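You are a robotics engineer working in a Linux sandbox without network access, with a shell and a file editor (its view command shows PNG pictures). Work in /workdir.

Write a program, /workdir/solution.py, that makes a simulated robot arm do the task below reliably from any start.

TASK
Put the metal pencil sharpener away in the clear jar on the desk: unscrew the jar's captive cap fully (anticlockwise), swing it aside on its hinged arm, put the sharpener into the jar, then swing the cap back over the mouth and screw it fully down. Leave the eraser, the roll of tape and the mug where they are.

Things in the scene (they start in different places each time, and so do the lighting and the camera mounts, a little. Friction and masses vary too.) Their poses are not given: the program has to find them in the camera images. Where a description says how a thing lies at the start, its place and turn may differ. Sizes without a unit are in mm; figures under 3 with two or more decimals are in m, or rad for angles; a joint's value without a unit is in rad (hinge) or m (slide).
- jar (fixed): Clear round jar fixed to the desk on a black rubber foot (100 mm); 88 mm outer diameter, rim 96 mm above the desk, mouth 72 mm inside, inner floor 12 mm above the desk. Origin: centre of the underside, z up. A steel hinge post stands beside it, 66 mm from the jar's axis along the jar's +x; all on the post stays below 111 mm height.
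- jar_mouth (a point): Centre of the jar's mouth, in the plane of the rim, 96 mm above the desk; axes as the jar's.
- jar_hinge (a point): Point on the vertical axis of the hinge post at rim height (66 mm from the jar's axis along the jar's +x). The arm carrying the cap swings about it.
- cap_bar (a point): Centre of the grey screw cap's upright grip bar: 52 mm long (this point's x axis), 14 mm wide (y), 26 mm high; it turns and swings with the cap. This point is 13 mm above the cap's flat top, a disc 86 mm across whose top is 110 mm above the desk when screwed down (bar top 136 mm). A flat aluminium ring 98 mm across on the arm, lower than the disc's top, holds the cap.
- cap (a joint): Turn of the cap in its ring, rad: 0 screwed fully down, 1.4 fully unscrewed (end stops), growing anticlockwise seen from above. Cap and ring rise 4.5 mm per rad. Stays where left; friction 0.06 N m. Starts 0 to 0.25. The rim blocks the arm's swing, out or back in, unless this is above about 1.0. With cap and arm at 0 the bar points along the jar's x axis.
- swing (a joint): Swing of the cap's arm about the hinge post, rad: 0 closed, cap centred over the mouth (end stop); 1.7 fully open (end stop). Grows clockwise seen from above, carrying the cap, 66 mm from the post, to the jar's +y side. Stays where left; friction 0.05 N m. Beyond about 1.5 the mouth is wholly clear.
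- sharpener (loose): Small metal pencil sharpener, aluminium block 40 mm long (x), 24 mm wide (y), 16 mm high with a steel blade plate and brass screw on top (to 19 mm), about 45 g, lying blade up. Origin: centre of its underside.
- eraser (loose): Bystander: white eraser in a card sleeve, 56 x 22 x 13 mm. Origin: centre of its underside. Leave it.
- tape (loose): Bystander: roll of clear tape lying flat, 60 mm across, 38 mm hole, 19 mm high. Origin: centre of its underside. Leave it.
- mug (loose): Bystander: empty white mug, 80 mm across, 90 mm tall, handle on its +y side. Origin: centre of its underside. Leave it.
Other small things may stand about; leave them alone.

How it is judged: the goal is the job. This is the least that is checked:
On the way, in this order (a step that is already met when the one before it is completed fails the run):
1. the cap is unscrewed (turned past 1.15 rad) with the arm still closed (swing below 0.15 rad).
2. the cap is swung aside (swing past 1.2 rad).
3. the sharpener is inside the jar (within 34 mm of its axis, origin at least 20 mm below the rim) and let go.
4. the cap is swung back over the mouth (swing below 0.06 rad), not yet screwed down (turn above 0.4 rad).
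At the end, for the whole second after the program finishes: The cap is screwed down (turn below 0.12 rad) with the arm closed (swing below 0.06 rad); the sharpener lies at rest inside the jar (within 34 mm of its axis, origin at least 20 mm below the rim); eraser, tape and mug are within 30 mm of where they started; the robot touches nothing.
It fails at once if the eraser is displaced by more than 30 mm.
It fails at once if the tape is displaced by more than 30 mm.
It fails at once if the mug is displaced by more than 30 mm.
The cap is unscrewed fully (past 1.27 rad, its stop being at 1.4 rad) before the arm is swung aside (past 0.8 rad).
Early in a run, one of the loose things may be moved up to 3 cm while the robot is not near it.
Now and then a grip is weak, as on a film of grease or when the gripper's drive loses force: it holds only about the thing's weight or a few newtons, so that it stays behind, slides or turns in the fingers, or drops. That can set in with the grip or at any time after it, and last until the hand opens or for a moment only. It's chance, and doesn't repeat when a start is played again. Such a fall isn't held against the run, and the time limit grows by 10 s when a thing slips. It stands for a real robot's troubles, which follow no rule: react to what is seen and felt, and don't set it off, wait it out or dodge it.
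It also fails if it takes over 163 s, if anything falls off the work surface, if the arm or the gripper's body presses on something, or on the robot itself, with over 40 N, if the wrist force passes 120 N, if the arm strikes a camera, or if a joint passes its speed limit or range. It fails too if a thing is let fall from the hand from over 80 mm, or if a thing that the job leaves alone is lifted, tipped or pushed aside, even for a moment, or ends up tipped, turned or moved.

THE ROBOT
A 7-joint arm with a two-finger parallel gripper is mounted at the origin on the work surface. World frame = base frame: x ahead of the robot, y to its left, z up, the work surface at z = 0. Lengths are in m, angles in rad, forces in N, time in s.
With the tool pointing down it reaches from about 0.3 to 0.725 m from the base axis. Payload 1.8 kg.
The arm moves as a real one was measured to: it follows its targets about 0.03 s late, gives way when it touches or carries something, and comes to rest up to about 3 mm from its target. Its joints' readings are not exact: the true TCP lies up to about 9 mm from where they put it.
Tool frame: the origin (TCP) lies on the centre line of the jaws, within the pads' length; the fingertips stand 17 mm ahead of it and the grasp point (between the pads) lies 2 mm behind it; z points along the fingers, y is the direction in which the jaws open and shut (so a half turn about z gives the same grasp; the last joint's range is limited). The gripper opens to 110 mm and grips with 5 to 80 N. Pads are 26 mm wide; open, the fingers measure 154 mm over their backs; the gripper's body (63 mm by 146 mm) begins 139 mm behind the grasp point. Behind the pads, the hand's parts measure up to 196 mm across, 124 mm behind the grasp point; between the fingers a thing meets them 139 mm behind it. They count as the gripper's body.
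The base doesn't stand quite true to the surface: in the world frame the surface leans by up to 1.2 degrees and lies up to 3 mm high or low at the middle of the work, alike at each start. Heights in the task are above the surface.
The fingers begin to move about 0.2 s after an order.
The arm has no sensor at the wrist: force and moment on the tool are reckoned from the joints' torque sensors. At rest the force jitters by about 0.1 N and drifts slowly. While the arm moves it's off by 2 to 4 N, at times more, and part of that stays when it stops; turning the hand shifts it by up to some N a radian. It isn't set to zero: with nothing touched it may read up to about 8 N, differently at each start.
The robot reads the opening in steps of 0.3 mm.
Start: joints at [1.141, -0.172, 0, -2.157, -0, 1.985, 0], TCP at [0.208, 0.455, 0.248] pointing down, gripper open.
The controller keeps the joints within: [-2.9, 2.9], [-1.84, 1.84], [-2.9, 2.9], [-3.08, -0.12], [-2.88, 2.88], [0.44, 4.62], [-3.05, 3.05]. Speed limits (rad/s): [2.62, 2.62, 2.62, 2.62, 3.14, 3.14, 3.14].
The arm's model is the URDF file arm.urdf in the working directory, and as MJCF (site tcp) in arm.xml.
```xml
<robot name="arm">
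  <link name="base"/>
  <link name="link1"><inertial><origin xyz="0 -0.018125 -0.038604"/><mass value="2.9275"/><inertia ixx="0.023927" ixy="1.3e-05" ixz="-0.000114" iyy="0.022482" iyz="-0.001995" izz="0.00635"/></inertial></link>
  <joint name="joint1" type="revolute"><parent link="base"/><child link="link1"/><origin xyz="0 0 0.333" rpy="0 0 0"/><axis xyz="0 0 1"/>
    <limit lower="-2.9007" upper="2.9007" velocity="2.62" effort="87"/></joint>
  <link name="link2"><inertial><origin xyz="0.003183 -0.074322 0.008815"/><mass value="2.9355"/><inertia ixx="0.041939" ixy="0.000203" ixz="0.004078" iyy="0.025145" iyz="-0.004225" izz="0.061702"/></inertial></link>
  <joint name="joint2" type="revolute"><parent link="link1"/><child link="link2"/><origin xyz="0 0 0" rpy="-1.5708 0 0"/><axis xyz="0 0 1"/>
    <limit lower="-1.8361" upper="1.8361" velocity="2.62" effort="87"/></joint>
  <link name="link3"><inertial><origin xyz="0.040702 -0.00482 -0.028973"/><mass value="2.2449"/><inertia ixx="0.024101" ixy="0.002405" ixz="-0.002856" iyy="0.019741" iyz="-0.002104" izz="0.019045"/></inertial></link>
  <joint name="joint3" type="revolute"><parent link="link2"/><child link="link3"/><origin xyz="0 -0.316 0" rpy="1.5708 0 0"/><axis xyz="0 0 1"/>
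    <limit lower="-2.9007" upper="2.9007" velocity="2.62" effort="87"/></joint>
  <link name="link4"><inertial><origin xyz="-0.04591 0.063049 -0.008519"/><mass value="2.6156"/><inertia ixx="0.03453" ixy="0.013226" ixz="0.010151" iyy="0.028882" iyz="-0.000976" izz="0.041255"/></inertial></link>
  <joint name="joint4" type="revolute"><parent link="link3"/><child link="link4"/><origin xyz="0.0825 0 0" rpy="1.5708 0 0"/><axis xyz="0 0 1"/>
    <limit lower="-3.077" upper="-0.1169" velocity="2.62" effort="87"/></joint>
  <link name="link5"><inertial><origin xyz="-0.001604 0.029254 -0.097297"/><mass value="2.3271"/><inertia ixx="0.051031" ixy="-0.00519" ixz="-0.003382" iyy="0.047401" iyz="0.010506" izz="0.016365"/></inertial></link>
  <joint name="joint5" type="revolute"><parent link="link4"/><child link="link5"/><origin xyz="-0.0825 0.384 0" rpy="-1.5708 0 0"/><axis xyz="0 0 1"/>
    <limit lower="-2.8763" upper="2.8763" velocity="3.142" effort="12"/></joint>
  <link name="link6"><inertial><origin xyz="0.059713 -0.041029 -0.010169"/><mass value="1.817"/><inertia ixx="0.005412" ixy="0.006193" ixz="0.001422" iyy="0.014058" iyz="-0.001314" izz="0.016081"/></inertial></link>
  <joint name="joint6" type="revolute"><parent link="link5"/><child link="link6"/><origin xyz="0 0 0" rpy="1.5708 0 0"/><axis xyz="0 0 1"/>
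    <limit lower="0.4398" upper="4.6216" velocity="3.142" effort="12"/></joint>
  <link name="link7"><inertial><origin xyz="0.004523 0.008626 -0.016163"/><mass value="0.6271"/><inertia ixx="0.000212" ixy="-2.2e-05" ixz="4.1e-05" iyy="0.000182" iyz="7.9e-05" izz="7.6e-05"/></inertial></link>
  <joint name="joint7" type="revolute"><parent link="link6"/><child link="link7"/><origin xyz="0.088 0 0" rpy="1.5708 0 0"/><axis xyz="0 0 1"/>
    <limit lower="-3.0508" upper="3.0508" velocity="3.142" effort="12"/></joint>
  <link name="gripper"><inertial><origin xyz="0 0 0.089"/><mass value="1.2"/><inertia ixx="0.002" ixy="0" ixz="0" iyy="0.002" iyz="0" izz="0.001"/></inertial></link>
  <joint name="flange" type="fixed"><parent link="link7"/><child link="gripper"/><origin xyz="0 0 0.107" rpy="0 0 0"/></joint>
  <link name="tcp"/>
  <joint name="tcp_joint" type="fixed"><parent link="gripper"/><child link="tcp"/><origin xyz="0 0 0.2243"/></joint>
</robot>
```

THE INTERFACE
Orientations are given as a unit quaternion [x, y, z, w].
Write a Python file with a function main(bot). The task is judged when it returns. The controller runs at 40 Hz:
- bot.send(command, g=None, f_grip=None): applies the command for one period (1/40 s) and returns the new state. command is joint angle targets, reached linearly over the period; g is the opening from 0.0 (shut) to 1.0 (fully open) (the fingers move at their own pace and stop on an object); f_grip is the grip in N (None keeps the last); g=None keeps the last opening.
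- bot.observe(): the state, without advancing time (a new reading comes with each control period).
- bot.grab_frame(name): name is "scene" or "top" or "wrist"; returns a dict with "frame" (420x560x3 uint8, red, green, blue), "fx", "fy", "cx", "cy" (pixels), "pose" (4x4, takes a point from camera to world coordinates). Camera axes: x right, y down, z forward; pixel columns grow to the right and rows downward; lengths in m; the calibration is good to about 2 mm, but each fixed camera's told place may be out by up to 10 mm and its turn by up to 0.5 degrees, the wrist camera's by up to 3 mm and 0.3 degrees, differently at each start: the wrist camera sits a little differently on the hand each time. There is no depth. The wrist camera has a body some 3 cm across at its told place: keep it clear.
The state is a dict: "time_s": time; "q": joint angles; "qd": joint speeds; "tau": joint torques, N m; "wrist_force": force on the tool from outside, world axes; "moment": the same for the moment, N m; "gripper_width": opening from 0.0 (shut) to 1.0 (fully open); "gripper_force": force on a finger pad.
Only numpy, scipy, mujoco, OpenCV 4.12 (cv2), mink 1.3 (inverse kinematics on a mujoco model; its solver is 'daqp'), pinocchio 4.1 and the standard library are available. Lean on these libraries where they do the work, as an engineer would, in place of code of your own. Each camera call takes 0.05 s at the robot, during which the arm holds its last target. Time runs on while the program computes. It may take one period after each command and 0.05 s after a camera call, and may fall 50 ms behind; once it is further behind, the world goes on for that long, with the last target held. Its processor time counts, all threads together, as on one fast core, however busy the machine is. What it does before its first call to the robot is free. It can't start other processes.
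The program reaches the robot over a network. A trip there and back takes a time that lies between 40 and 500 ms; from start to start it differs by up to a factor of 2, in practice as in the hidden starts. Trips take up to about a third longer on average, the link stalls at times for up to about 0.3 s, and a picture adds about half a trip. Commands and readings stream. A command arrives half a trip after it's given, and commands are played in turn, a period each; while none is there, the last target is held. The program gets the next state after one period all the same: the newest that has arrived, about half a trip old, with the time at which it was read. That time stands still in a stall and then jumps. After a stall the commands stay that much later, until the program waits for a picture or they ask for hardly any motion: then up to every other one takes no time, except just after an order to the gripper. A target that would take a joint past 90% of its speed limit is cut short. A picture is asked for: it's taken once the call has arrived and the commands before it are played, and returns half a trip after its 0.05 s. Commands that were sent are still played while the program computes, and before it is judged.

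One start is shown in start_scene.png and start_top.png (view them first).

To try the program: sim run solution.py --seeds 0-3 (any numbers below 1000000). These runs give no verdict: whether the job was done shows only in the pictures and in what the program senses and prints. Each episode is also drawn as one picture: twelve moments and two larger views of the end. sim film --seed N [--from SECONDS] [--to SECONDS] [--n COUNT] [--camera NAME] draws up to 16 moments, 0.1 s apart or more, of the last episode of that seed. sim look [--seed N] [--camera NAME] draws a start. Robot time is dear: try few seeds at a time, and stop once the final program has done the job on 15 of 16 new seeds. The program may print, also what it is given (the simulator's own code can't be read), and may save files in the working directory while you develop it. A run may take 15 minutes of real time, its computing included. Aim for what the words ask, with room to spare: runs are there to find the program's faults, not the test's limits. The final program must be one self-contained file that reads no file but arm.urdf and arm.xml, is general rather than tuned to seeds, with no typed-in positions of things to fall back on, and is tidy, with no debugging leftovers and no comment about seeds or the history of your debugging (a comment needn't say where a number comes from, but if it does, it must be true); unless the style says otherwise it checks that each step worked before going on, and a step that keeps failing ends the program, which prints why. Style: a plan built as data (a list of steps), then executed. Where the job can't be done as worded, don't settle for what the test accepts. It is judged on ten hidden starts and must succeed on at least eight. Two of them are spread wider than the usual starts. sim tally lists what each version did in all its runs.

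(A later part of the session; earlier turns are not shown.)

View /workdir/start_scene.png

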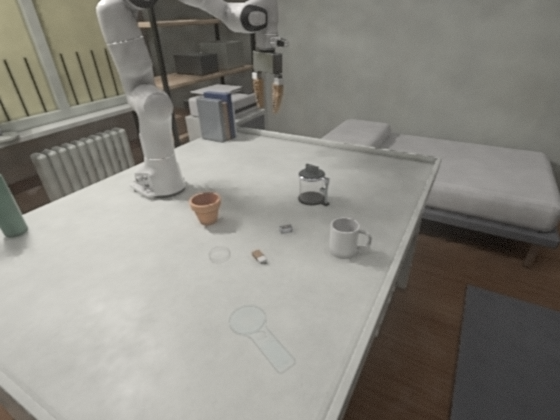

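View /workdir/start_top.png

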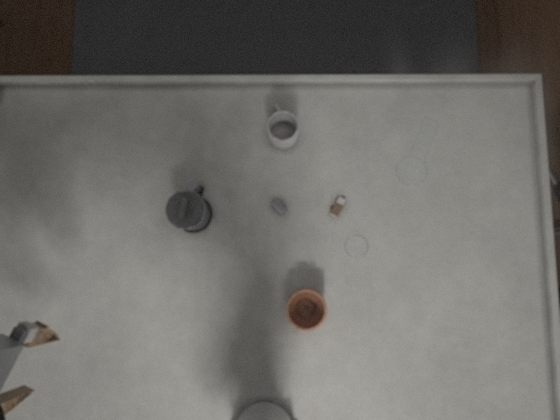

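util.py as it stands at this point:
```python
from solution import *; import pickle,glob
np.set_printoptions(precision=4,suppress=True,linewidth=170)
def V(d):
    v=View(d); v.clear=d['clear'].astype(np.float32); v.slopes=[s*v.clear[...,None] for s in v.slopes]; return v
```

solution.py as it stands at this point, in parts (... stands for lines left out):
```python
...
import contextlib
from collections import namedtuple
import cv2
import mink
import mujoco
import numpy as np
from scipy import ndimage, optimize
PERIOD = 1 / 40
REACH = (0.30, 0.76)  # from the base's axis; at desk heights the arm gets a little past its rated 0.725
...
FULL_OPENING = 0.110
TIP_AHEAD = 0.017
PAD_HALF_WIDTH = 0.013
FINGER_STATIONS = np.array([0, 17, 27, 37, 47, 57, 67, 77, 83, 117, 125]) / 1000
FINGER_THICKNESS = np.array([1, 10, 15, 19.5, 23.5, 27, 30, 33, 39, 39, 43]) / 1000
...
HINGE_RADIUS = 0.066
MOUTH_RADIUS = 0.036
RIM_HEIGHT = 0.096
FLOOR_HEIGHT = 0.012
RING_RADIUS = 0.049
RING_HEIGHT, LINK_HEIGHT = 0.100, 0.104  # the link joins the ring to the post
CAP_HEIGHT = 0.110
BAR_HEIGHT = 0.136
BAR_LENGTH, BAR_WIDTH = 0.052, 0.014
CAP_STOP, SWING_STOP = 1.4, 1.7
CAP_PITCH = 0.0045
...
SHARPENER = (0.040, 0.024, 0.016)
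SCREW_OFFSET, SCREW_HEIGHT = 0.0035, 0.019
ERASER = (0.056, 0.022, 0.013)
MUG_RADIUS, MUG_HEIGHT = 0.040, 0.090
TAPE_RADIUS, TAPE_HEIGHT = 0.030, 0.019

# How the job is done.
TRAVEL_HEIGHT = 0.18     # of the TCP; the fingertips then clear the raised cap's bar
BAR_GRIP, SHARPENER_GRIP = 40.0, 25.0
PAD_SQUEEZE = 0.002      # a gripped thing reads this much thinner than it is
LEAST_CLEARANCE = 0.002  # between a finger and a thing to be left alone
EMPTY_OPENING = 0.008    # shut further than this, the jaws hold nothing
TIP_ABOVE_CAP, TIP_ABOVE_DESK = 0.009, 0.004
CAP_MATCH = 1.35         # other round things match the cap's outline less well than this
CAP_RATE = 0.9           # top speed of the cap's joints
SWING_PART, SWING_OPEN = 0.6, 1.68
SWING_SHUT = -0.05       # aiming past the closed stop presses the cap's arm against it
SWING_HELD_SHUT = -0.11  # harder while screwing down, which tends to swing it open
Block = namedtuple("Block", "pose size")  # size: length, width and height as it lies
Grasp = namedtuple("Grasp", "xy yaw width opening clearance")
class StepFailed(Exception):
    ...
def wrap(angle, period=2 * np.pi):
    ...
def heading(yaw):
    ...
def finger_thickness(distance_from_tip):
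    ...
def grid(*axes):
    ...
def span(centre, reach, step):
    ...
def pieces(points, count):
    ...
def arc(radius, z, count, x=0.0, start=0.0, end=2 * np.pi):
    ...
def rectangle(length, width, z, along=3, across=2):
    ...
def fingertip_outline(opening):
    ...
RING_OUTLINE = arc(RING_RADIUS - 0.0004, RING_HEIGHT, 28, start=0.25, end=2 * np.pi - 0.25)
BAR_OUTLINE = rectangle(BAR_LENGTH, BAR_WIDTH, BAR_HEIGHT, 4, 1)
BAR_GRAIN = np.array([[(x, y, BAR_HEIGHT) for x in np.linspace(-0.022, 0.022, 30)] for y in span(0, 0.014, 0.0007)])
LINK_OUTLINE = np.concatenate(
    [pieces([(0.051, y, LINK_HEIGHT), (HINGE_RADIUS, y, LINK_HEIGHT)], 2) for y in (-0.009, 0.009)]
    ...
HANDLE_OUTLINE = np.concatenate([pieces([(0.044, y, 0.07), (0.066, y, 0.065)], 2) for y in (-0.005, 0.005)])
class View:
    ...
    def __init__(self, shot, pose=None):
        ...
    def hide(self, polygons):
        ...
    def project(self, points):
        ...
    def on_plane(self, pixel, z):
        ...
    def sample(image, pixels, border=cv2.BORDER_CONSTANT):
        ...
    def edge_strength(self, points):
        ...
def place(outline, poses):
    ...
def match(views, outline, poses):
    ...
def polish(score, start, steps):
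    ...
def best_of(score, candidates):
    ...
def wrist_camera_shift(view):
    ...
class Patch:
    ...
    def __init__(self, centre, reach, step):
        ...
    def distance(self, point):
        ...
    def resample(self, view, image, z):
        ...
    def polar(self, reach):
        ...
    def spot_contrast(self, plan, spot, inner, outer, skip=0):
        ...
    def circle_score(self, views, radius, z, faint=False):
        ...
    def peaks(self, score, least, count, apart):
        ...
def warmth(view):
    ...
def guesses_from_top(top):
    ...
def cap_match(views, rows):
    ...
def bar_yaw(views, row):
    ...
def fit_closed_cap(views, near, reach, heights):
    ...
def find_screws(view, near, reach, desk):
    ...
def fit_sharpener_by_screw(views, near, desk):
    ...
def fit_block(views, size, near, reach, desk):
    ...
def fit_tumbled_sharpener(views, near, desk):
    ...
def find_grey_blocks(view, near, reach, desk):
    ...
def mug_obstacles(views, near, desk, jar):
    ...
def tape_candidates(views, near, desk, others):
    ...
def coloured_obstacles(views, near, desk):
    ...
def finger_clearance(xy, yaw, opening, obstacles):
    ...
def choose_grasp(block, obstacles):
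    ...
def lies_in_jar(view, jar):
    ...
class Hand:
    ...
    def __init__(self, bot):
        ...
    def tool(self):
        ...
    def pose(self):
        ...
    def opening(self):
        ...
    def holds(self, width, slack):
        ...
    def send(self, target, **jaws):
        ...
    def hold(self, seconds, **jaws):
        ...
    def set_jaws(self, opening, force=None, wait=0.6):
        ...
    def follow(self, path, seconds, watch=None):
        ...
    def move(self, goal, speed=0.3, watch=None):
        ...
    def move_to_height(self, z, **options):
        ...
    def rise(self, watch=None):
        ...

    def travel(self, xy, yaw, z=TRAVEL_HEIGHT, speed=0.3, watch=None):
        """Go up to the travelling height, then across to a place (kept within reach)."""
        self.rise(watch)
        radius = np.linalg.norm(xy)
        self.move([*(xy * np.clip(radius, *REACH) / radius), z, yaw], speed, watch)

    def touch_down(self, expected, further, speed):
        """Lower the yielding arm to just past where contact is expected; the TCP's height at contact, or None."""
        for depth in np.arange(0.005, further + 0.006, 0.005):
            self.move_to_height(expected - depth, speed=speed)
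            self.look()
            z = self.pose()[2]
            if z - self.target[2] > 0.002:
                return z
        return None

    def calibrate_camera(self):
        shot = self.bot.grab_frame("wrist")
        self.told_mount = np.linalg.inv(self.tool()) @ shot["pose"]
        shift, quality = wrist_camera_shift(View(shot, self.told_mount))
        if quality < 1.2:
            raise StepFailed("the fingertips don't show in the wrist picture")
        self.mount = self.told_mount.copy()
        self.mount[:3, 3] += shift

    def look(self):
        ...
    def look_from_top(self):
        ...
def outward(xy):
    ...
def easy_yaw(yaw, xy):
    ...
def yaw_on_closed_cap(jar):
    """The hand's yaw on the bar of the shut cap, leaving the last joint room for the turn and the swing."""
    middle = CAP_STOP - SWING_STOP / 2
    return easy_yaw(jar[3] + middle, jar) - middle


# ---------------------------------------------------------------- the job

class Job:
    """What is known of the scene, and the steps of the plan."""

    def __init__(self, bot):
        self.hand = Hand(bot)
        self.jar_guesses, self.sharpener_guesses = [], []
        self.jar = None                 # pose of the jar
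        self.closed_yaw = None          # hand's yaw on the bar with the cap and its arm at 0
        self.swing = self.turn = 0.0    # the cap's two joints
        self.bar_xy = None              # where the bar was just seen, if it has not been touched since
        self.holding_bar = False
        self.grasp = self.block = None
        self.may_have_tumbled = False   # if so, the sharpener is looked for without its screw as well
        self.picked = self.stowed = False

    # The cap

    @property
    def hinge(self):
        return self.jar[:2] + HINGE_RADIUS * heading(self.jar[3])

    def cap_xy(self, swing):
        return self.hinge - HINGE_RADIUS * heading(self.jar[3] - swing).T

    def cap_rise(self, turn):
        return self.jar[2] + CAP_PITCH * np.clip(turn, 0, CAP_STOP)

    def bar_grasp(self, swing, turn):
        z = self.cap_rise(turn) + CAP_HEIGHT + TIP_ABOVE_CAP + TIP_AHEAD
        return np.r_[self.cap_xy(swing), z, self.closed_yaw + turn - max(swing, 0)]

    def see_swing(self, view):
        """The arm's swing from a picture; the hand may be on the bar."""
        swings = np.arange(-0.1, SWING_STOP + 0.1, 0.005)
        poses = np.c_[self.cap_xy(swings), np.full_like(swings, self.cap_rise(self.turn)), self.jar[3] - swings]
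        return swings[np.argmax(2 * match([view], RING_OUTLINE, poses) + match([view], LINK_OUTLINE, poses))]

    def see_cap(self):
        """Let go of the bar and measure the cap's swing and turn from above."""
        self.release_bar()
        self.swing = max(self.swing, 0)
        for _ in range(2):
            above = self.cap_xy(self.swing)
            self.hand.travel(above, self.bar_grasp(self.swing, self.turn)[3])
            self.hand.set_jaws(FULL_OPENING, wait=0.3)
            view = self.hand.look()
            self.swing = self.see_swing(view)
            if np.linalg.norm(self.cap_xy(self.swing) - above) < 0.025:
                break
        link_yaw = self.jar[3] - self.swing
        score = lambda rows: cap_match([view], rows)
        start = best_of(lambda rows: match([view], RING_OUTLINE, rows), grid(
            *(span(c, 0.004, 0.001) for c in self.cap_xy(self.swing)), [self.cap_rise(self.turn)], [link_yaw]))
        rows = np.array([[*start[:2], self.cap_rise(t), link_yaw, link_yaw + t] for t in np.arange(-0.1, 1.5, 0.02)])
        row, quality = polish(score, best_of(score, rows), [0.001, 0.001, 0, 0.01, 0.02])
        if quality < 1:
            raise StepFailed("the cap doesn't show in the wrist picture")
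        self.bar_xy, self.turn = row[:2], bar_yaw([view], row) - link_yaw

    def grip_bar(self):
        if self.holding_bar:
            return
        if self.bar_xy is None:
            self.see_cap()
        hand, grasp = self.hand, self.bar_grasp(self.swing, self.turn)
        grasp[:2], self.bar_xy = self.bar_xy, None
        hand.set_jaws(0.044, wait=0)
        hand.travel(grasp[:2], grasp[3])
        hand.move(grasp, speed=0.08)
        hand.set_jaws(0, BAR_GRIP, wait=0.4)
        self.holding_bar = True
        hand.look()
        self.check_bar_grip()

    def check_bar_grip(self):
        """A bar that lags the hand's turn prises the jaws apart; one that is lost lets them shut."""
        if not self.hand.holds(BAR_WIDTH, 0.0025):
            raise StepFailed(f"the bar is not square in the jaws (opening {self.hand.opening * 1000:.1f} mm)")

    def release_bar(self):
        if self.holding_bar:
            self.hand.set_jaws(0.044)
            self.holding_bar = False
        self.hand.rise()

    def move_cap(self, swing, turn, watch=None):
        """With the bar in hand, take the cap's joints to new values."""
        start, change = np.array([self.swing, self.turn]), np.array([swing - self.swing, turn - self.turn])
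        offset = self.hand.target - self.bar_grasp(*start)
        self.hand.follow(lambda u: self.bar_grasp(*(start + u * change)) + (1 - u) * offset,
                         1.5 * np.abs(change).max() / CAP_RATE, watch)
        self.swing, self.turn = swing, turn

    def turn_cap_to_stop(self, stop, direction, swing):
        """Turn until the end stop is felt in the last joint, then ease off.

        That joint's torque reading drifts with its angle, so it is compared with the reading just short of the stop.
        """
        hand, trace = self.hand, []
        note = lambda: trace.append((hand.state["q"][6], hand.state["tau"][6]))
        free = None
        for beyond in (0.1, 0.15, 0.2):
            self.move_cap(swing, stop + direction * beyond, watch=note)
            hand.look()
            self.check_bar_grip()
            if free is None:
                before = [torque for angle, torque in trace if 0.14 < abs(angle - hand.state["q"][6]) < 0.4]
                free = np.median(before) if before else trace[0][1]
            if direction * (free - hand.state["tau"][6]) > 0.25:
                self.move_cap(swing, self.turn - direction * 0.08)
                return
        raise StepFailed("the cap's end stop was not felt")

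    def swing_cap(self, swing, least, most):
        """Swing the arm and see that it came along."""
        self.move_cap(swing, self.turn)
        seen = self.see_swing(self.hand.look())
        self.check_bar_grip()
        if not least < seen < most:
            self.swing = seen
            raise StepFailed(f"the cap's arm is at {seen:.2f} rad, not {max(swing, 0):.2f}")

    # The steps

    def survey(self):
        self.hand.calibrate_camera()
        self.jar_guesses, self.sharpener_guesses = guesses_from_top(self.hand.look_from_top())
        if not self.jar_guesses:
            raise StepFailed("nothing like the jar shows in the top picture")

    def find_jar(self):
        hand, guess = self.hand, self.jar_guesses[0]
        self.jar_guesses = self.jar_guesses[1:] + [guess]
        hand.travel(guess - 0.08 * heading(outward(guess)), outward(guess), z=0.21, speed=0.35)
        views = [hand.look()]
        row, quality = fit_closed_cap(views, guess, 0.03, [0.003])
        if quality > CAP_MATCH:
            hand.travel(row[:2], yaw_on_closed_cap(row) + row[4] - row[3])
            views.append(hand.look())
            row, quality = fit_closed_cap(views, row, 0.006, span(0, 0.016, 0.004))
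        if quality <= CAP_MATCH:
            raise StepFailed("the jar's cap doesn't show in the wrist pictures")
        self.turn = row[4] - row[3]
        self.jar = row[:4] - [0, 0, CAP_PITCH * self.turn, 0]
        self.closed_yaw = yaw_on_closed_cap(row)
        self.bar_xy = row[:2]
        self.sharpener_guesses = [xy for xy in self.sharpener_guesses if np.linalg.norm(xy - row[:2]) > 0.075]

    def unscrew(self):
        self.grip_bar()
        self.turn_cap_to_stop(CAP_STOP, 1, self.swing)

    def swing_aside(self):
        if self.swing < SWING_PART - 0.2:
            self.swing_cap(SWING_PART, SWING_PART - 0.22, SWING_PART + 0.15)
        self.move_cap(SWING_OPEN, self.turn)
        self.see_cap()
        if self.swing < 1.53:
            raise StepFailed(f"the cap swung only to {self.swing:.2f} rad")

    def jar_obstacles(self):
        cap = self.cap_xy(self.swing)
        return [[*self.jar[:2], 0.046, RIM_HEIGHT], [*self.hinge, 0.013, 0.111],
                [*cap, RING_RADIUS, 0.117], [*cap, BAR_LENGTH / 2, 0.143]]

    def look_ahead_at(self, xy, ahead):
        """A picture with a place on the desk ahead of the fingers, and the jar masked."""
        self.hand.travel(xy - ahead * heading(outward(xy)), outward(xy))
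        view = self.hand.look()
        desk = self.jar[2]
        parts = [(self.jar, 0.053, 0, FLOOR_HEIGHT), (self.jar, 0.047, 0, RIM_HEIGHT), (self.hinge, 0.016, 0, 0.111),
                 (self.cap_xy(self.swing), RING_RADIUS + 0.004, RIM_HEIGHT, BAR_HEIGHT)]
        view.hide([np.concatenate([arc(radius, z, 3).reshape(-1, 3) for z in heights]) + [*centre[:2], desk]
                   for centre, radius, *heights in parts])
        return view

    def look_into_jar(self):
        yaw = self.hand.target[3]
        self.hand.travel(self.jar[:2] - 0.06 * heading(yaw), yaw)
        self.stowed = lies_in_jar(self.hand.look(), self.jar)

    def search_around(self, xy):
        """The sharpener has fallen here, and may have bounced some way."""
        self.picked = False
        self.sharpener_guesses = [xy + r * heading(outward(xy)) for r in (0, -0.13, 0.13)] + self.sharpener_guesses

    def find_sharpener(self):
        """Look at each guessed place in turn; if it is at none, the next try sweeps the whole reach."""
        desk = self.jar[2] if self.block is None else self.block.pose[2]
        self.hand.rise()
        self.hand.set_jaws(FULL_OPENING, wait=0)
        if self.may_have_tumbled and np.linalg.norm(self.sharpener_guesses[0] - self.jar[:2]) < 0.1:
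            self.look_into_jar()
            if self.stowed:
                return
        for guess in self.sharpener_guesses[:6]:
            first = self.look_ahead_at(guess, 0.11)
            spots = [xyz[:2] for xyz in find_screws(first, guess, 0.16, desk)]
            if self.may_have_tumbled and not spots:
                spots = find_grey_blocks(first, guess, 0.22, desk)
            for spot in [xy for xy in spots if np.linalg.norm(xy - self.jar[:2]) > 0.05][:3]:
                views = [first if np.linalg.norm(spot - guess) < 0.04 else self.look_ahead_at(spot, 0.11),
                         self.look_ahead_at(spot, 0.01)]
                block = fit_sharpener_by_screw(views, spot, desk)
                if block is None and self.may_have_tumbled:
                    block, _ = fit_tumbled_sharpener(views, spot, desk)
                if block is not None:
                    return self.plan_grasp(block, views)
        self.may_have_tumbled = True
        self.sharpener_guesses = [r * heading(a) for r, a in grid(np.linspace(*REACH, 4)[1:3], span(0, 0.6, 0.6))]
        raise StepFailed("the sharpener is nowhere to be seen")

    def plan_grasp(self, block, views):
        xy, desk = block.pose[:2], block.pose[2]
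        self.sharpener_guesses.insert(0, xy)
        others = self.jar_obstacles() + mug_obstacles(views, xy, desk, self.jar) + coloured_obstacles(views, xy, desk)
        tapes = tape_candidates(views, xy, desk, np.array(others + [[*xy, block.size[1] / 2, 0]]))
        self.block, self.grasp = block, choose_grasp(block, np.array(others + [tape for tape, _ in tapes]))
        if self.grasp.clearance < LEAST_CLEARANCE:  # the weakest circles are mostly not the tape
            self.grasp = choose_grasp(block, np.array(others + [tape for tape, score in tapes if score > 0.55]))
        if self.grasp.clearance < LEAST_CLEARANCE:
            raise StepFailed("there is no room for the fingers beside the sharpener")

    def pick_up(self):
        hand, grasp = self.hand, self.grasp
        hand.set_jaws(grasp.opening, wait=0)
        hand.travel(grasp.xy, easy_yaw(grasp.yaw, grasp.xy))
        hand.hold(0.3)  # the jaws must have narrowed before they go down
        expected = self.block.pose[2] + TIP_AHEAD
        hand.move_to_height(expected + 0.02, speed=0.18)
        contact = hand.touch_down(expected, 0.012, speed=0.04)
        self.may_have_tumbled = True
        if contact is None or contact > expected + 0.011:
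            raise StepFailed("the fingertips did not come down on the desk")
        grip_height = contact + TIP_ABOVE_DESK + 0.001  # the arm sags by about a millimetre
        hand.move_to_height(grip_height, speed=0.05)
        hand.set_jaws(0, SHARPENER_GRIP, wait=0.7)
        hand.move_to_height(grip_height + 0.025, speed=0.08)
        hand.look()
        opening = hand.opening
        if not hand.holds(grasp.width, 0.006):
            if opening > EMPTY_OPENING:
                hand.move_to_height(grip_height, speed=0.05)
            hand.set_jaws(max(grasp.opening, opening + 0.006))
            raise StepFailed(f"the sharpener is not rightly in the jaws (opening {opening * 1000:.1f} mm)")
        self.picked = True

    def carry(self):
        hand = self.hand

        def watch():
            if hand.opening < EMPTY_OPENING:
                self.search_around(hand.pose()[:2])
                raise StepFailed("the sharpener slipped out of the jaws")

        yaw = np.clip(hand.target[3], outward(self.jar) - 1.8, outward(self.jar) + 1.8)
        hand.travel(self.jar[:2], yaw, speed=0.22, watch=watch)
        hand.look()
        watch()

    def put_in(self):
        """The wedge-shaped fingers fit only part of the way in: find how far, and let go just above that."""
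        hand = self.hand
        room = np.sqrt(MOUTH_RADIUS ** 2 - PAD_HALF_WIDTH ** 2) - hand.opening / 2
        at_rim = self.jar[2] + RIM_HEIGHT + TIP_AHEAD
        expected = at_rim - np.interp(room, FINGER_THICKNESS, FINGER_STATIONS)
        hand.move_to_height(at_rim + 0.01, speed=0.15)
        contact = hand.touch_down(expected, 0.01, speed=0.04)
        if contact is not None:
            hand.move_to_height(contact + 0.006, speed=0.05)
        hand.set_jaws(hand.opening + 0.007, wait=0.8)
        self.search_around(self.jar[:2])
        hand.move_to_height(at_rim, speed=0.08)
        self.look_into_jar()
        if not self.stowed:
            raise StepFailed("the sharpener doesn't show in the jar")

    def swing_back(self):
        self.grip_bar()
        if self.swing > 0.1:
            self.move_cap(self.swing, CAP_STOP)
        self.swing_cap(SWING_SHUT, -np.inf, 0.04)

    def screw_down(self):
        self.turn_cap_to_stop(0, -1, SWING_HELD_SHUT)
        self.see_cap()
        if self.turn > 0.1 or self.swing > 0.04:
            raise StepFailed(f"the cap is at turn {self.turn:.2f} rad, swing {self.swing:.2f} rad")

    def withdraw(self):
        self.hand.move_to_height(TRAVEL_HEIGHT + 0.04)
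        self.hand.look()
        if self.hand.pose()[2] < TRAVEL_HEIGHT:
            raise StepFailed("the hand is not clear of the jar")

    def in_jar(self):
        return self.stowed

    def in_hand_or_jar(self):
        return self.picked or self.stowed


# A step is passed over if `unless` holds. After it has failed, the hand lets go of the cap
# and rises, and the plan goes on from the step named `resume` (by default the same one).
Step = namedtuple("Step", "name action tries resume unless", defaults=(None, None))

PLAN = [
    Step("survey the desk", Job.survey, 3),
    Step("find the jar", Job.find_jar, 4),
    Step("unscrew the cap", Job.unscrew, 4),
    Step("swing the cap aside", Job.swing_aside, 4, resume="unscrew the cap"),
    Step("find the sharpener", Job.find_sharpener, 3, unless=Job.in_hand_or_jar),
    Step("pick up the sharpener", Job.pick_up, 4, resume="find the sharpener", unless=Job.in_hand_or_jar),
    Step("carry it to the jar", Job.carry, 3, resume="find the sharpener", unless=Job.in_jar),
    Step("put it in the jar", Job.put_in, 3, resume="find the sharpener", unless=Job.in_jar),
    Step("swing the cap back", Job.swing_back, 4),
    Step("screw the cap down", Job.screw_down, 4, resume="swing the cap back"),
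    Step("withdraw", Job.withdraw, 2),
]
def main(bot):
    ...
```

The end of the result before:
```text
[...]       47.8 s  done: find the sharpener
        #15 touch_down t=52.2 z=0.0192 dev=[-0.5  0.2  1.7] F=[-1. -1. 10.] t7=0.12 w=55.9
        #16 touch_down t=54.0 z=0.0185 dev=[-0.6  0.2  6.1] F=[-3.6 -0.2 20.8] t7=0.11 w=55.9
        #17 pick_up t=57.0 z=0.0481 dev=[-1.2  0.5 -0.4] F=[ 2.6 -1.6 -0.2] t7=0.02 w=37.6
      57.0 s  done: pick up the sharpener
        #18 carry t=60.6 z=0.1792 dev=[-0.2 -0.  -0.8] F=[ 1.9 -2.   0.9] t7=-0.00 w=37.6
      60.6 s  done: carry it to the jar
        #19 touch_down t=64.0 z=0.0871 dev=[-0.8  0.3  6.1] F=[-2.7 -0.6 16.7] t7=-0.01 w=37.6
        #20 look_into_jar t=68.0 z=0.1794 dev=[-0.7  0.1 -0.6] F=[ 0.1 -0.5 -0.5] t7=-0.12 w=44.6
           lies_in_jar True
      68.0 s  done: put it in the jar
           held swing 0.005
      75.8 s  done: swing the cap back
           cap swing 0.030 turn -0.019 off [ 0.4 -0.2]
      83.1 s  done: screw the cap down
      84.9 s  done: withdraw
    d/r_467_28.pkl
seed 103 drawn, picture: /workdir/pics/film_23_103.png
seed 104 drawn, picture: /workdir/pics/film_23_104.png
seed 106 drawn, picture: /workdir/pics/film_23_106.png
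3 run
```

```bash
cd /workdir; awk 'length>120' solution.py; md5sum solution.py; sim run solution.py --seeds 2000-2003 | grep -v "done: \(survey\|find the jar\|carry\|swing\)"; sim run solution.py --seeds 2004-2007 | grep -v "done: \(survey\|find the jar\|carry\|swing\)"
```

```text
c6fe274f75a4fcab4fc25760d485a3b0  solution.py
seed 2000: ran (95.24 s, 0.72 s of it while the program computed)
  peaks (forces smoothed over 0.04 s; joint_speed as a share of its limit): {'wrist_N': 11.83, 'joint_speed': 0.49}
  printed:
      15.1 s  done: unscrew the cap
      27.1 s  done: find the sharpener
      35.3 s  failed: pick up the sharpener: the sharpener is not rightly in the jaws (opening 0.5 mm)
      40.3 s  done: find the sharpener
      48.5 s  failed: pick up the sharpener: the sharpener is not rightly in the jaws (opening 0.5 mm)
      53.4 s  done: find the sharpener
      61.2 s  done: pick up the sharpener
      75.1 s  done: put it in the jar
      90.3 s  done: screw the cap down
      93.3 s  done: withdraw
seed 2001: ran (69.15 s, 0.38 s of it while the program computed)
  peaks (forces smoothed over 0.04 s; joint_speed as a share of its limit): {'wrist_N': 20.43, 'joint_speed': 0.49}
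  printed:
       5.9 s  failed: find the jar: the jar's cap doesn't show in the wrist pictures
      17.4 s  done: unscrew the cap
      29.3 s  done: find the sharpener
      36.9 s  done: pick up the sharpener
      50.7 s  done: put it in the jar
      65.5 s  done: screw the cap down
      67.2 s  done: withdraw
seed 2002: ran (69.56 s, 0.38 s of it while the program computed)
  peaks (forces smoothed over 0.04 s; joint_speed as a share of its limit): {'wrist_N': 16.28, 'joint_speed': 0.52}
  printed:
      13.4 s  done: unscrew the cap
      28.6 s  done: find the sharpener
      36.4 s  done: pick up the sharpener
      50.3 s  done: put it in the jar
      65.8 s  done: screw the cap down
      67.6 s  done: withdraw
seed 2003: ran (73.47 s, 0.3 s of it while the program computed)
  peaks (forces smoothed over 0.04 s; joint_speed as a share of its limit): {'wrist_N': 13.3, 'joint_speed': 0.51}
  printed:
      14.8 s  done: unscrew the cap
      28.7 s  done: find the sharpener
      36.3 s  done: pick up the sharpener
      54.4 s  done: put it in the jar
      69.8 s  done: screw the cap down
      71.6 s  done: withdraw
seed 2000 drawn, picture: /workdir/pics/film_27_2000.png
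seed 2001 drawn, picture: /workdir/pics/film_27_2001.png
seed 2002 drawn, picture: /workdir/pics/film_27_2002.png
seed 2003 drawn, picture: /workdir/pics/film_27_2003.png
4 run
seed 2004: ran (63.56 s, 0.38 s of it while the program computed)
  peaks (forces smoothed over 0.04 s; joint_speed as a share of its limit): {'wrist_N': 13.32, 'joint_speed': 0.56}
  printed:
      13.2 s  done: unscrew the cap
      25.1 s  done: find the sharpener
      33.4 s  done: pick up the sharpener
      45.3 s  done: put it in the jar
      60.2 s  done: screw the cap down
      61.8 s  done: withdraw
seed 2005: ran (64.58 s, 0.38 s of it while the program computed)
  peaks (forces smoothed over 0.04 s; joint_speed as a share of its limit): {'wrist_N': 28.37, 'joint_speed': 0.51}
  printed:
      14.8 s  done: unscrew the cap
      26.3 s  done: find the sharpener
      33.6 s  done: pick up the sharpener
      45.8 s  done: put it in the jar
      60.9 s  done: screw the cap down
      62.7 s  done: withdraw
seed 2006: ran (68.72 s, 0.35 s of it while the program computed)
  peaks (forces smoothed over 0.04 s; joint_speed as a share of its limit): {'wrist_N': 16.13, 'joint_speed': 0.61}
  printed:
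      14.2 s  done: unscrew the cap
      26.9 s  done: find the sharpener
      34.4 s  done: pick up the sharpener
      48.6 s  done: put it in the jar
      63.7 s  done: screw the cap down
      66.9 s  done: withdraw
seed 2007: ran (65.93 s, 0.38 s of it while the program computed)
  peaks (forces smoothed over 0.04 s; joint_speed as a share of its limit): {'wrist_N': 14.83, 'joint_speed': 0.49}
  printed:
      14.8 s  done: unscrew the cap
      26.4 s  done: find the sharpener
      34.5 s  done: pick up the sharpener
      46.5 s  done: put it in the jar
      62.4 s  done: screw the cap down
      64.2 s  done: withdraw
seed 2004 drawn, picture: /workdir/pics/film_31_2004.png
seed 2005 drawn, picture: /workdir/pics/film_31_2005.png
seed 2006 drawn, picture: /workdir/pics/film_31_2006.png
seed 2007 drawn, picture: /workdir/pics/film_31_2007.png
4 run
```

```bash
cd /workdir; sim film --seed 2000 --from 31.5 --to 35.3 --n 12 --camera wrist; sim film --seed 2000 --from 44.7 --to 48.5 --n 12 --camera wrist; sim film --seed 2005 --from 29 --to 44 --n 12 --camera wrist
```

```text
picture: /workdir/pics/part_2_2000.png
picture: /workdir/pics/part_3_2000.png
picture: /workdir/pics/part_4_2005.png
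```

View /workdir/pics/part_2_2000.png

View /workdir/pics/part_3_2000.png

View /workdir/pics/part_4_2005.png

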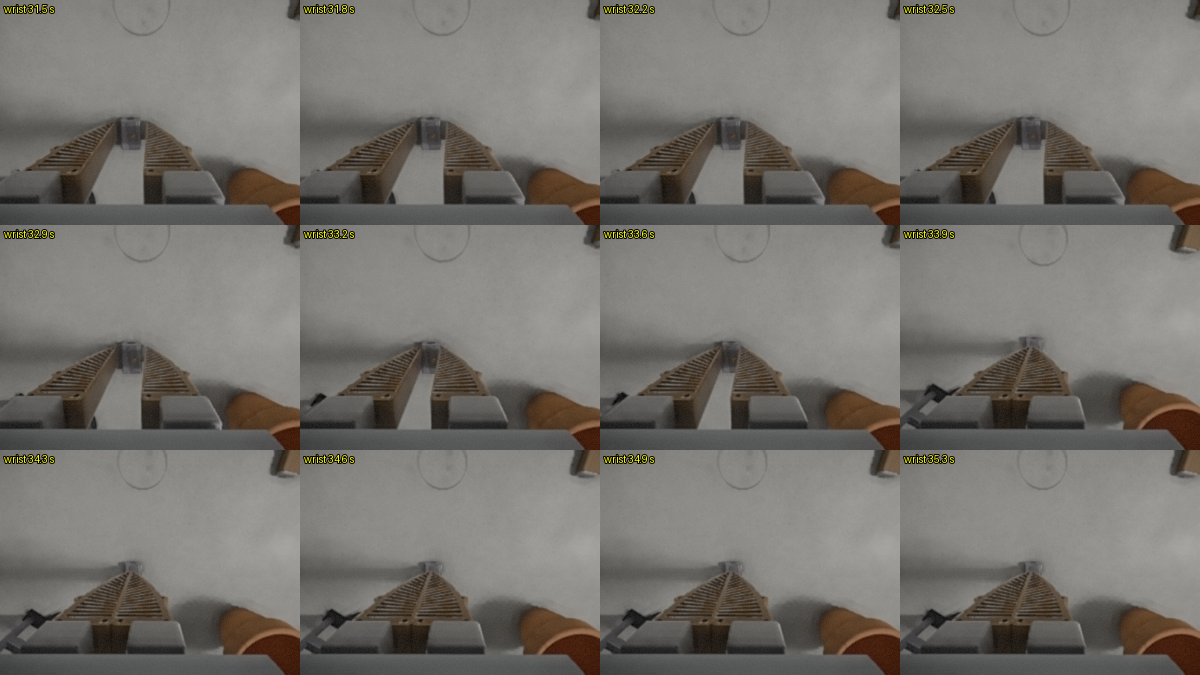

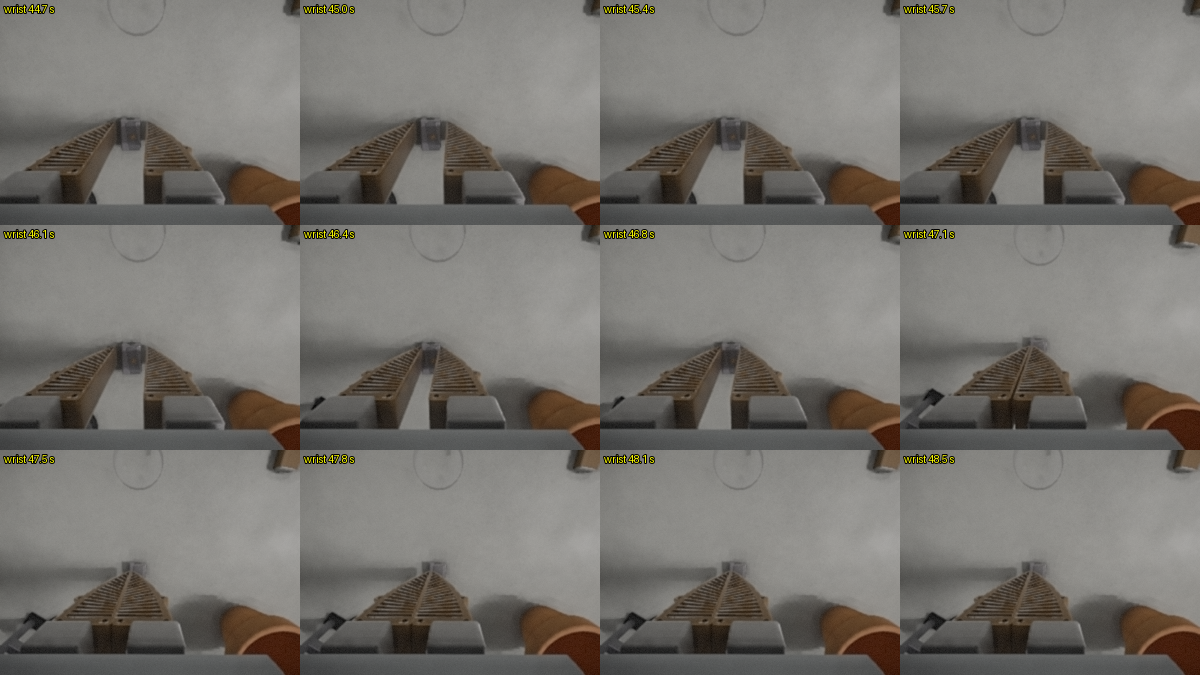

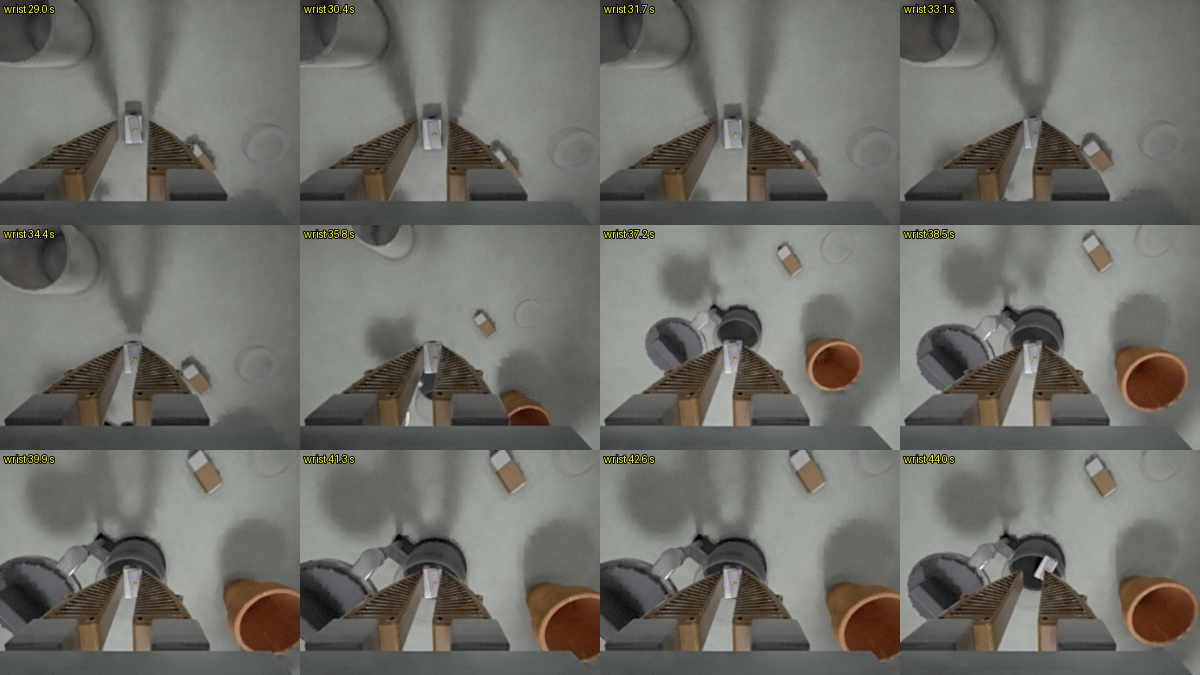

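```bash
cd /workdir; python - <<'E'
exec(open('ed.py').read())
between("    def touch_down(","    def calibrate_camera",'''    def held_up(self):
        """Whether, at rest, something keeps the yielding arm above its target."""
        return self.pose()[2] - self.target[2] > 0.002

    def touch_down(self, first):
        """Lower the fingertips in small steps from a first height; the TCP's height at contact, or None."""
        for z in first - 0.004 * np.arange(4):
            self.move_to_height(z, speed=0.04)
            self.look()
            if self.held_up():
                return self.pose()[2]
        return None

''')
rep("hand.touch_down(expected, 0.012, speed=0.04)","hand.touch_down(expected - 0.004)")
rep("""        self.closed_yaw = None ""","""        self.felt_offset = None         # the jar's height by touch, less its height by sight
        self.closed_yaw = None """)
rep("z = self.cap_rise(turn) + CAP_HEIGHT + TIP_ABOVE_CAP + TIP_AHEAD","z = self.cap_rise(turn) + (self.felt_offset or 0) + CAP_HEIGHT + TIP_ABOVE_CAP + TIP_AHEAD")
rep("""        hand.move(grasp, speed=0.08)
""","""        hand.move(grasp, speed=0.08)
        if self.felt_offset is None:
            self.feel_cap_top()
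""")
rep("    def grip_bar(self):",'''    def feel_cap_top(self):
        """With the jaws astride the bar, touch the cap's top: the pictures give its height only to a few mm."""
        expected = self.hand.target[2] - TIP_ABOVE_CAP
        contact = self.hand.touch_down(expected - 0.001)
        if contact is None or contact > expected + 0.012:
            raise StepFailed("the fingertips did not come down on the cap")
        self.felt_offset = contact - expected
        self.hand.move_to_height(contact + TIP_ABOVE_CAP, speed=0.05)

    def grip_bar(self):''')
between("    def put_in(","        self.search_around(self.jar",'''    def put_in(self):
        """The wedge-shaped fingers fit only part of the way in: let go as deep as they can open without touching."""
        hand = self.hand
        opened = hand.opening + 0.006
        room = np.sqrt(MOUTH_RADIUS ** 2 - PAD_HALF_WIDTH ** 2) - opened / 2 - 0.001
        at_rim = self.jar[2] + self.felt_offset + RIM_HEIGHT + TIP_AHEAD
        hand.move_to_height(at_rim + 0.01, speed=0.15)
        hand.move_to_height(at_rim - np.interp(room, FINGER_THICKNESS, FINGER_STATIONS), speed=0.04)
        hand.look()
        if hand.pose()[2] - hand.target[2] > 0.008:
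            raise StepFailed("the sharpener does not go in at the mouth")
        hand.set_jaws(opened, RELEASE_FORCE, wait=0.8)
''')
rep("BAR_GRIP, SHARPENER_GRIP = 40.0, 25.0","BAR_GRIP, SHARPENER_GRIP, RELEASE_FORCE = 40.0, 25.0, 8.0")
rep("""    def held_up(self):
        \"\"\"Whether, at rest, something keeps the yielding arm above its target.\"\"\"
        return self.pose()[2] - self.target[2] > 0.002
""","""    def held_up_by(self):
        \"\"\"How far, at rest, something keeps the yielding arm above its target.\"\"\"
        return self.pose()[2] - self.target[2]
""")
rep("if self.held_up():","if self.held_up_by() > 0.002:")
rep("if hand.pose()[2] - hand.target[2] > 0.008:","if hand.held_up_by() > 0.008:")
rep("Job.pick_up, 4,","Job.pick_up, 5,")
save()
E
cat solution.py devtail.py > dev.py; rm d/r_*; sim run dev.py --seeds 2000,2005,0 | grep -v "find_jar t\|withdraw t\|see_cap t\|look_ahead\|_obstacles\|tape_c"
cat > t15.py <<'E'
from util import *
for fn in sorted(glob.glob('d/r_*')):
    L=pickle.load(open(fn,'rb')); t0=[d for d in L['views'] if d['who']=='put_in'][-1]['s']['time_s']
    print(fn,[(round(s['time_s']-t0,1),round(s['gripper_width']*110,1),s['wrist_force'].round(0).tolist()) for t,s in L['states'] if -1.5<s['time_s']-t0<2.2][::9])
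E
python t15.py
```

```text
seed 2000: ran (70.7 s, 0.41 s of it while the program computed)
  peaks (forces smoothed over 0.04 s; joint_speed as a share of its limit): {'wrist_N': 10.4, 'joint_speed': 0.5}
  printed:
           wrist_camera_shift (array([-0.0009, -0.0004, -0.0004]), np.float64(2.5066823959350586))
       0.0 s  done: survey the desk
           fit_closed_cap (array([ 0.5061,  0.0835,  0.003 , -0.0141,  0.1963]), np.float64(1.3737237453460693))
           fit_closed_cap (array([ 0.5051,  0.0838,  0.0075, -0.0241,  0.1963]), np.float64(1.5956063270568848))
       7.9 s  done: find the jar
        #2 touch_down t=10.9 z=0.1334 dev=[-0.7 -0.6 -0.1] F=[ 2.8 -1.   1.8] t7=-0.15 w=44.1
        #3 touch_down t=12.7 z=0.1324 dev=[-0.7 -0.6  2.9] F=[ 1.6 -1.1  6.9] t7=-0.17 w=44.1
        #4 grip_bar t=14.8 z=0.1411 dev=[-0.4 -0.1 -0.2] F=[ 3.  -0.7  1.9] t7=-0.15 w=11.6
        #5 turn_cap_to_stop t=18.5 z=0.1469 dev=[-2.1  0.4  0.2] F=[-0.2 -2.1  1.5] t7=-0.84 w=11.9
      18.9 s  done: unscrew the cap
        #6 swing_cap t=21.2 z=0.1470 dev=[-3.3 -0.2  0.3] F=[-2.8 -2.6  3.1] t7=-0.05 w=11.9
           held swing 0.530
           cap swing 1.635 turn 1.374 off [-0.6  3. ]
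      26.0 s  done: swing the cap aside
           fit_sharpener_by_screw Block(pose=array([ 0.4924, -0.0693,  0.0039,  2.2317]), size=(0.04, 0.024, 0.016))
           choose_grasp Grasp(xy=array([ 0.4924, -0.0693]), yaw=np.float64(2.2317297822343805), width=0.024, opening=np.float64(0.04), clearance=np.float64(0.06371581515588523))
      32.1 s  done: find the sharpener
        #10 touch_down t=36.7 z=0.0214 dev=[-0.5 -0.2  4.5] F=[ 0.4 -0.2 10.2] t7=0.20 w=40.0
        #11 pick_up t=39.7 z=0.0507 dev=[-1.1 -0.1 -0.6] F=[ 2.6 -0.5 -0.8] t7=0.33 w=21.7
      39.7 s  done: pick up the sharpener
        #12 carry t=43.2 z=0.1789 dev=[-0.1 -0.  -1.1] F=[ 1.5 -2.8  0.1] t7=0.47 w=22.7
      43.2 s  done: carry it to the jar
        #13 put_in t=46.7 z=0.0831 dev=[-0.6 -0.2 -0.1] F=[ 2.3 -0.8  1.5] t7=0.21 w=22.7
        #14 look_into_jar t=51.7 z=0.1793 dev=[-0.5  0.3 -0.7] F=[ 3.  -0.8  0.1] t7=0.37 w=28.6
           lies_in_jar True
      51.7 s  done: put it in the jar
        #15 grip_bar t=54.6 z=0.1456 dev=[-0.4 -0.8 -0.9] F=[ 0.8 -1.4  2.4] t7=0.31 w=11.3
        #16 swing_cap t=59.4 z=0.1446 dev=[-2.1  2.2 -2.1] F=[ 1.4  1.3 -1.4] t7=-0.32 w=11.3
           held swing 0.010
      59.4 s  done: swing the cap back
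        #17 turn_cap_to_stop t=63.2 z=0.1383 dev=[-2.5  7.7 -2.1] F=[ 1.7  6.9 -4. ] t7=1.15 w=11.3
           cap swing -0.005 turn 0.025 off [-0.2 -0.1]
      66.8 s  done: screw the cap down
      68.7 s  done: withdraw
    d/r_505_83.pkl
seed 2005: ran (66.95 s, 0.33 s of it while the program computed)
  peaks (forces smoothed over 0.04 s; joint_speed as a share of its limit): {'wrist_N': 22.96, 'joint_speed': 0.53}
  printed:
           wrist_camera_shift (array([-0.0018, -0.0029, -0.0003]), np.float64(2.5087692737579346))
       0.0 s  done: survey the desk
           fit_closed_cap (array([0.4454, 0.0236, 0.003 , 0.3739, 0.3622]), np.float64(1.44358491897583))
           fit_closed_cap (array([ 0.4431,  0.0227, -0.007 ,  0.3798,  0.3618]), np.float64(1.6912943124771118))
       7.2 s  done: find the jar
        #2 touch_down t=10.4 z=0.1293 dev=[-1.1  0.2 10.2] F=[-5.6 -0.5 21.9] t7=-0.08 w=44.1
        #3 grip_bar t=12.8 z=0.1382 dev=[-0.4  0.5 -0.2] F=[ 0.5  0.2 -0.7] t7=-0.00 w=11.9
        #4 turn_cap_to_stop t=16.6 z=0.1446 dev=[-0.5 -0.7 -0. ] F=[ 0.2  0.4 -1.8] t7=-0.97 w=12.4
      17.0 s  done: unscrew the cap
        #5 swing_cap t=19.5 z=0.1445 dev=[-0.8 -1.3 -0.1] F=[-0.6 -2.9  0.2] t7=0.10 w=11.9
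           held swing 0.470
           cap swing 1.610 turn 1.334 off [ 0.4 -1.3]
      24.5 s  done: swing the cap aside
           fit_sharpener_by_screw Block(pose=array([ 0.6068, -0.0781,  0.0059,  2.6109]), size=(0.04, 0.024, 0.016))
           choose_grasp Grasp(xy=array([ 0.6068, -0.0781]), yaw=np.float64(2.610890611879936), width=0.024, opening=np.float64(0.04), clearance=np.float64(0.07141874392446523))
      30.1 s  done: find the sharpener
        #9 touch_down t=34.3 z=0.0243 dev=[-0.7  0.2  5.4] F=[-2.6  0.7 10.3] t7=-0.11 w=40.0
        #10 pick_up t=37.3 z=0.0533 dev=[-0.9  0.2 -0.9] F=[ 1.5  0.3 -0.9] t7=-0.19 w=21.7
      37.3 s  done: pick up the sharpener
        #11 carry t=40.9 z=0.1796 dev=[-1.3  0.1 -0.4] F=[ 0.7 -0.1  0.3] t7=-0.06 w=21.7
      40.9 s  done: carry it to the jar
        #12 put_in t=44.5 z=0.0800 dev=[-0.9  0.1 -0. ] F=[-0.8 -0.  -0.2] t7=-0.02 w=21.7
        #13 look_into_jar t=48.2 z=0.1796 dev=[ 0.4  0.1 -0.4] F=[-1.6 -0.3 -0.5] t7=-0.10 w=27.6
           lies_in_jar True
      48.2 s  done: put it in the jar
        #14 grip_bar t=51.4 z=0.1436 dev=[-1.2  2.  -0.7] F=[-1.7  3.1  0.7] t7=-0.11 w=11.9
        #15 swing_cap t=55.9 z=0.1432 dev=[-1.3  0.4 -1.5] F=[-3.   2.  -2.3] t7=-0.42 w=11.9
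           held swing 0.015
      55.9 s  done: swing the cap back
        #16 turn_cap_to_stop t=59.8 z=0.1366 dev=[-5.9  6.2 -1.7] F=[-7.1  8.1  1.9] t7=0.78 w=12.1
           cap swing 0.010 turn -0.003 off [0.6 0. ]
      63.3 s  done: screw the cap down
      65.0 s  done: withdraw
    d/r_443_22.pkl
seed 0: ran (71.28 s, 0.39 s of it while the program computed)
  peaks (forces smoothed over 0.04 s; joint_speed as a share of its limit): {'wrist_N': 11.99, 'joint_speed': 0.66}
  printed:
           wrist_camera_shift (array([ 0.0008, -0.0019,  0.001 ]), np.float64(2.5270044803619385))
       0.0 s  done: survey the desk
           fit_closed_cap (array([ 0.569 ,  0.1344,  0.003 , -0.4464, -0.2275]), np.float64(1.7857989072799683))
           fit_closed_cap (array([ 0.5688,  0.1341,  0.003 , -0.4423, -0.2263]), np.float64(1.8640309572219849))
       8.2 s  done: find the jar
        #2 touch_down t=11.4 z=0.1338 dev=[-0.9 -0.   4.8] F=[-0.1 -4.4 11.2] t7=-0.31 w=44.1
        #3 grip_bar t=13.5 z=0.1425 dev=[-0.3  0.1 -0.3] F=[ 2.7 -3.1 -0.3] t7=-0.30 w=11.9
        #4 turn_cap_to_stop t=17.0 z=0.1481 dev=[-1.7  0.7 -0.1] F=[-2.9  1.8  1.6] t7=-1.03 w=12.1
      17.4 s  done: unscrew the cap
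        #5 swing_cap t=19.8 z=0.1484 dev=[-2.4  0.4  0.3] F=[-0.4 -2.2  1.6] t7=-0.16 w=11.9
           held swing 0.500
           cap swing 1.590 turn 1.329 off [1.8 1.1]
      24.6 s  done: swing the cap aside
           fit_sharpener_by_screw Block(pose=array([ 0.7106, -0.0851,  0.0085, -1.6472]), size=(0.04, 0.024, 0.016))
           choose_grasp Grasp(xy=array([ 0.7106, -0.0851]), yaw=np.float64(-0.07635448313626991), width=0.04, opening=np.float64(0.056), clearance=np.float64(0.02145984645323349))
      33.4 s  done: find the sharpener
        #10 touch_down t=37.7 z=0.0271 dev=[-0.9  0.7  5.6] F=[-0.5 -2.9 11.1] t7=-0.32 w=55.9
        #11 pick_up t=40.5 z=0.0559 dev=[-0.9  0.6 -1.1] F=[ 2.8 -2.2 -0.7] t7=-0.38 w=37.6
      40.5 s  done: pick up the sharpener
        #12 carry t=44.7 z=0.1793 dev=[-0.5 -0.4 -0.7] F=[ 3.  -3.8 -1.8] t7=-0.27 w=37.6
      44.7 s  done: carry it to the jar
        #13 put_in t=47.7 z=0.0999 dev=[-0.9 -0.4 -0.5] F=[ 3.  -3.2  0.2] t7=-0.27 w=37.6
        #14 look_into_jar t=52.5 z=0.1795 dev=[ 0.1 -0.3 -0.5] F=[ 2.5 -3.  -1.2] t7=-0.36 w=43.6
           lies_in_jar True
      52.5 s  done: put it in the jar
        #15 grip_bar t=55.7 z=0.1468 dev=[-0.6 -1.  -1. ] F=[ 0.6 -5.5  0.4] t7=-0.14 w=11.9
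        #16 swing_cap t=60.2 z=0.1460 dev=[-1.1  2.  -2.2] F=[ 0.2  4.9 -3.8] t7=-0.35 w=11.9
           held swing 0.000
      60.2 s  done: swing the cap back
        #17 turn_cap_to_stop t=64.1 z=0.1396 dev=[ 0.9  9.2 -2.2] F=[ 5.2  4.  -5.4] t7=0.62 w=12.1
           cap swing 0.025 turn 0.027 off [-0.7 -0.5]
      67.6 s  done: screw the cap down
      69.4 s  done: withdraw
    d/r_568_134.pkl
seed 0 drawn, picture: /workdir/pics/film_34_0.png
seed 2000 drawn, picture: /workdir/pics/film_34_2000.png
seed 2005 drawn, picture: /workdir/pics/film_34_2005.png
3 run
d/r_443_22.pkl [(-1.5, 21.7, [0.0, 1.0, 0.0]), (-1.3, 21.7, [-0.0, 0.0, 0.0]), (-1.0, 21.7, [-1.0, 1.0, -0.0]), (0.1, 21.7, [-1.0, 1.0, 0.0]), (0.4, 21.7, [-1.0, 1.0, 0.0]), (0.6, 22.7, [-1.0, 1.0, 0.0]), (0.9, 25.5, [-0.0, 1.0, 1.0]), (1.1, 27.6, [-0.0, 2.0, 1.0]), (1.3, 27.6, [-1.0, 2.0, 1.0]), (1.4, 27.6, [-1.0, 2.0, 1.0]), (1.6, 27.6, [-1.0, 1.0, -2.0]), (2.0, 27.6, [-1.0, 2.0, -0.0]), (2.1, 27.6, [-1.0, 2.0, -0.0])]
d/r_505_83.pkl [(-1.5, 22.7, [-2.0, 0.0, 2.0]), (-1.2, 22.7, [-2.0, 1.0, 2.0]), (-1.1, 22.7, [-2.0, 1.0, 2.0]), (0.0, 22.7, [-2.0, 1.0, 2.0]), (0.2, 22.7, [-2.0, 1.0, 2.0]), (0.4, 22.7, [-2.0, 1.0, 2.0]), (0.7, 22.7, [-2.0, 1.0, 2.0]), (0.9, 27.8, [-2.0, 1.0, 2.0]), (1.2, 28.6, [-2.0, 1.0, 2.0]), (1.4, 28.6, [-2.0, 1.0, 2.0]), (1.5, 28.6, [-2.0, 1.0, 1.0]), (1.9, 28.6, [-1.0, 1.0, -2.0]), (2.1, 28.6, [-1.0, 1.0, 1.0])]
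d/r_568_134.pkl [(-1.5, 37.6, [4.0, -1.0, -3.0]), (-1.3, 37.6, [4.0, -1.0, -4.0]), (-1.1, 37.6, [5.0, -1.0, -3.0]), (0.1, 37.6, [5.0, -1.0, -3.0]), (0.3, 37.6, [5.0, -1.0, -3.0]), (0.5, 37.6, [5.0, -1.0, -3.0]), (0.8, 42.8, [5.0, -0.0, -3.0]), (1.0, 43.6, [5.0, -1.0, -2.0]), (1.2, 43.6, [5.0, -1.0, -2.0]), (1.5, 43.6, [5.0, -1.0, -5.0]), (1.7, 43.6, [6.0, -1.0, -4.0]), (1.9, 43.6, [5.0, -1.0, -10.0]), (2.1, 43.6, [6.0, -1.0, 1.0])]
```

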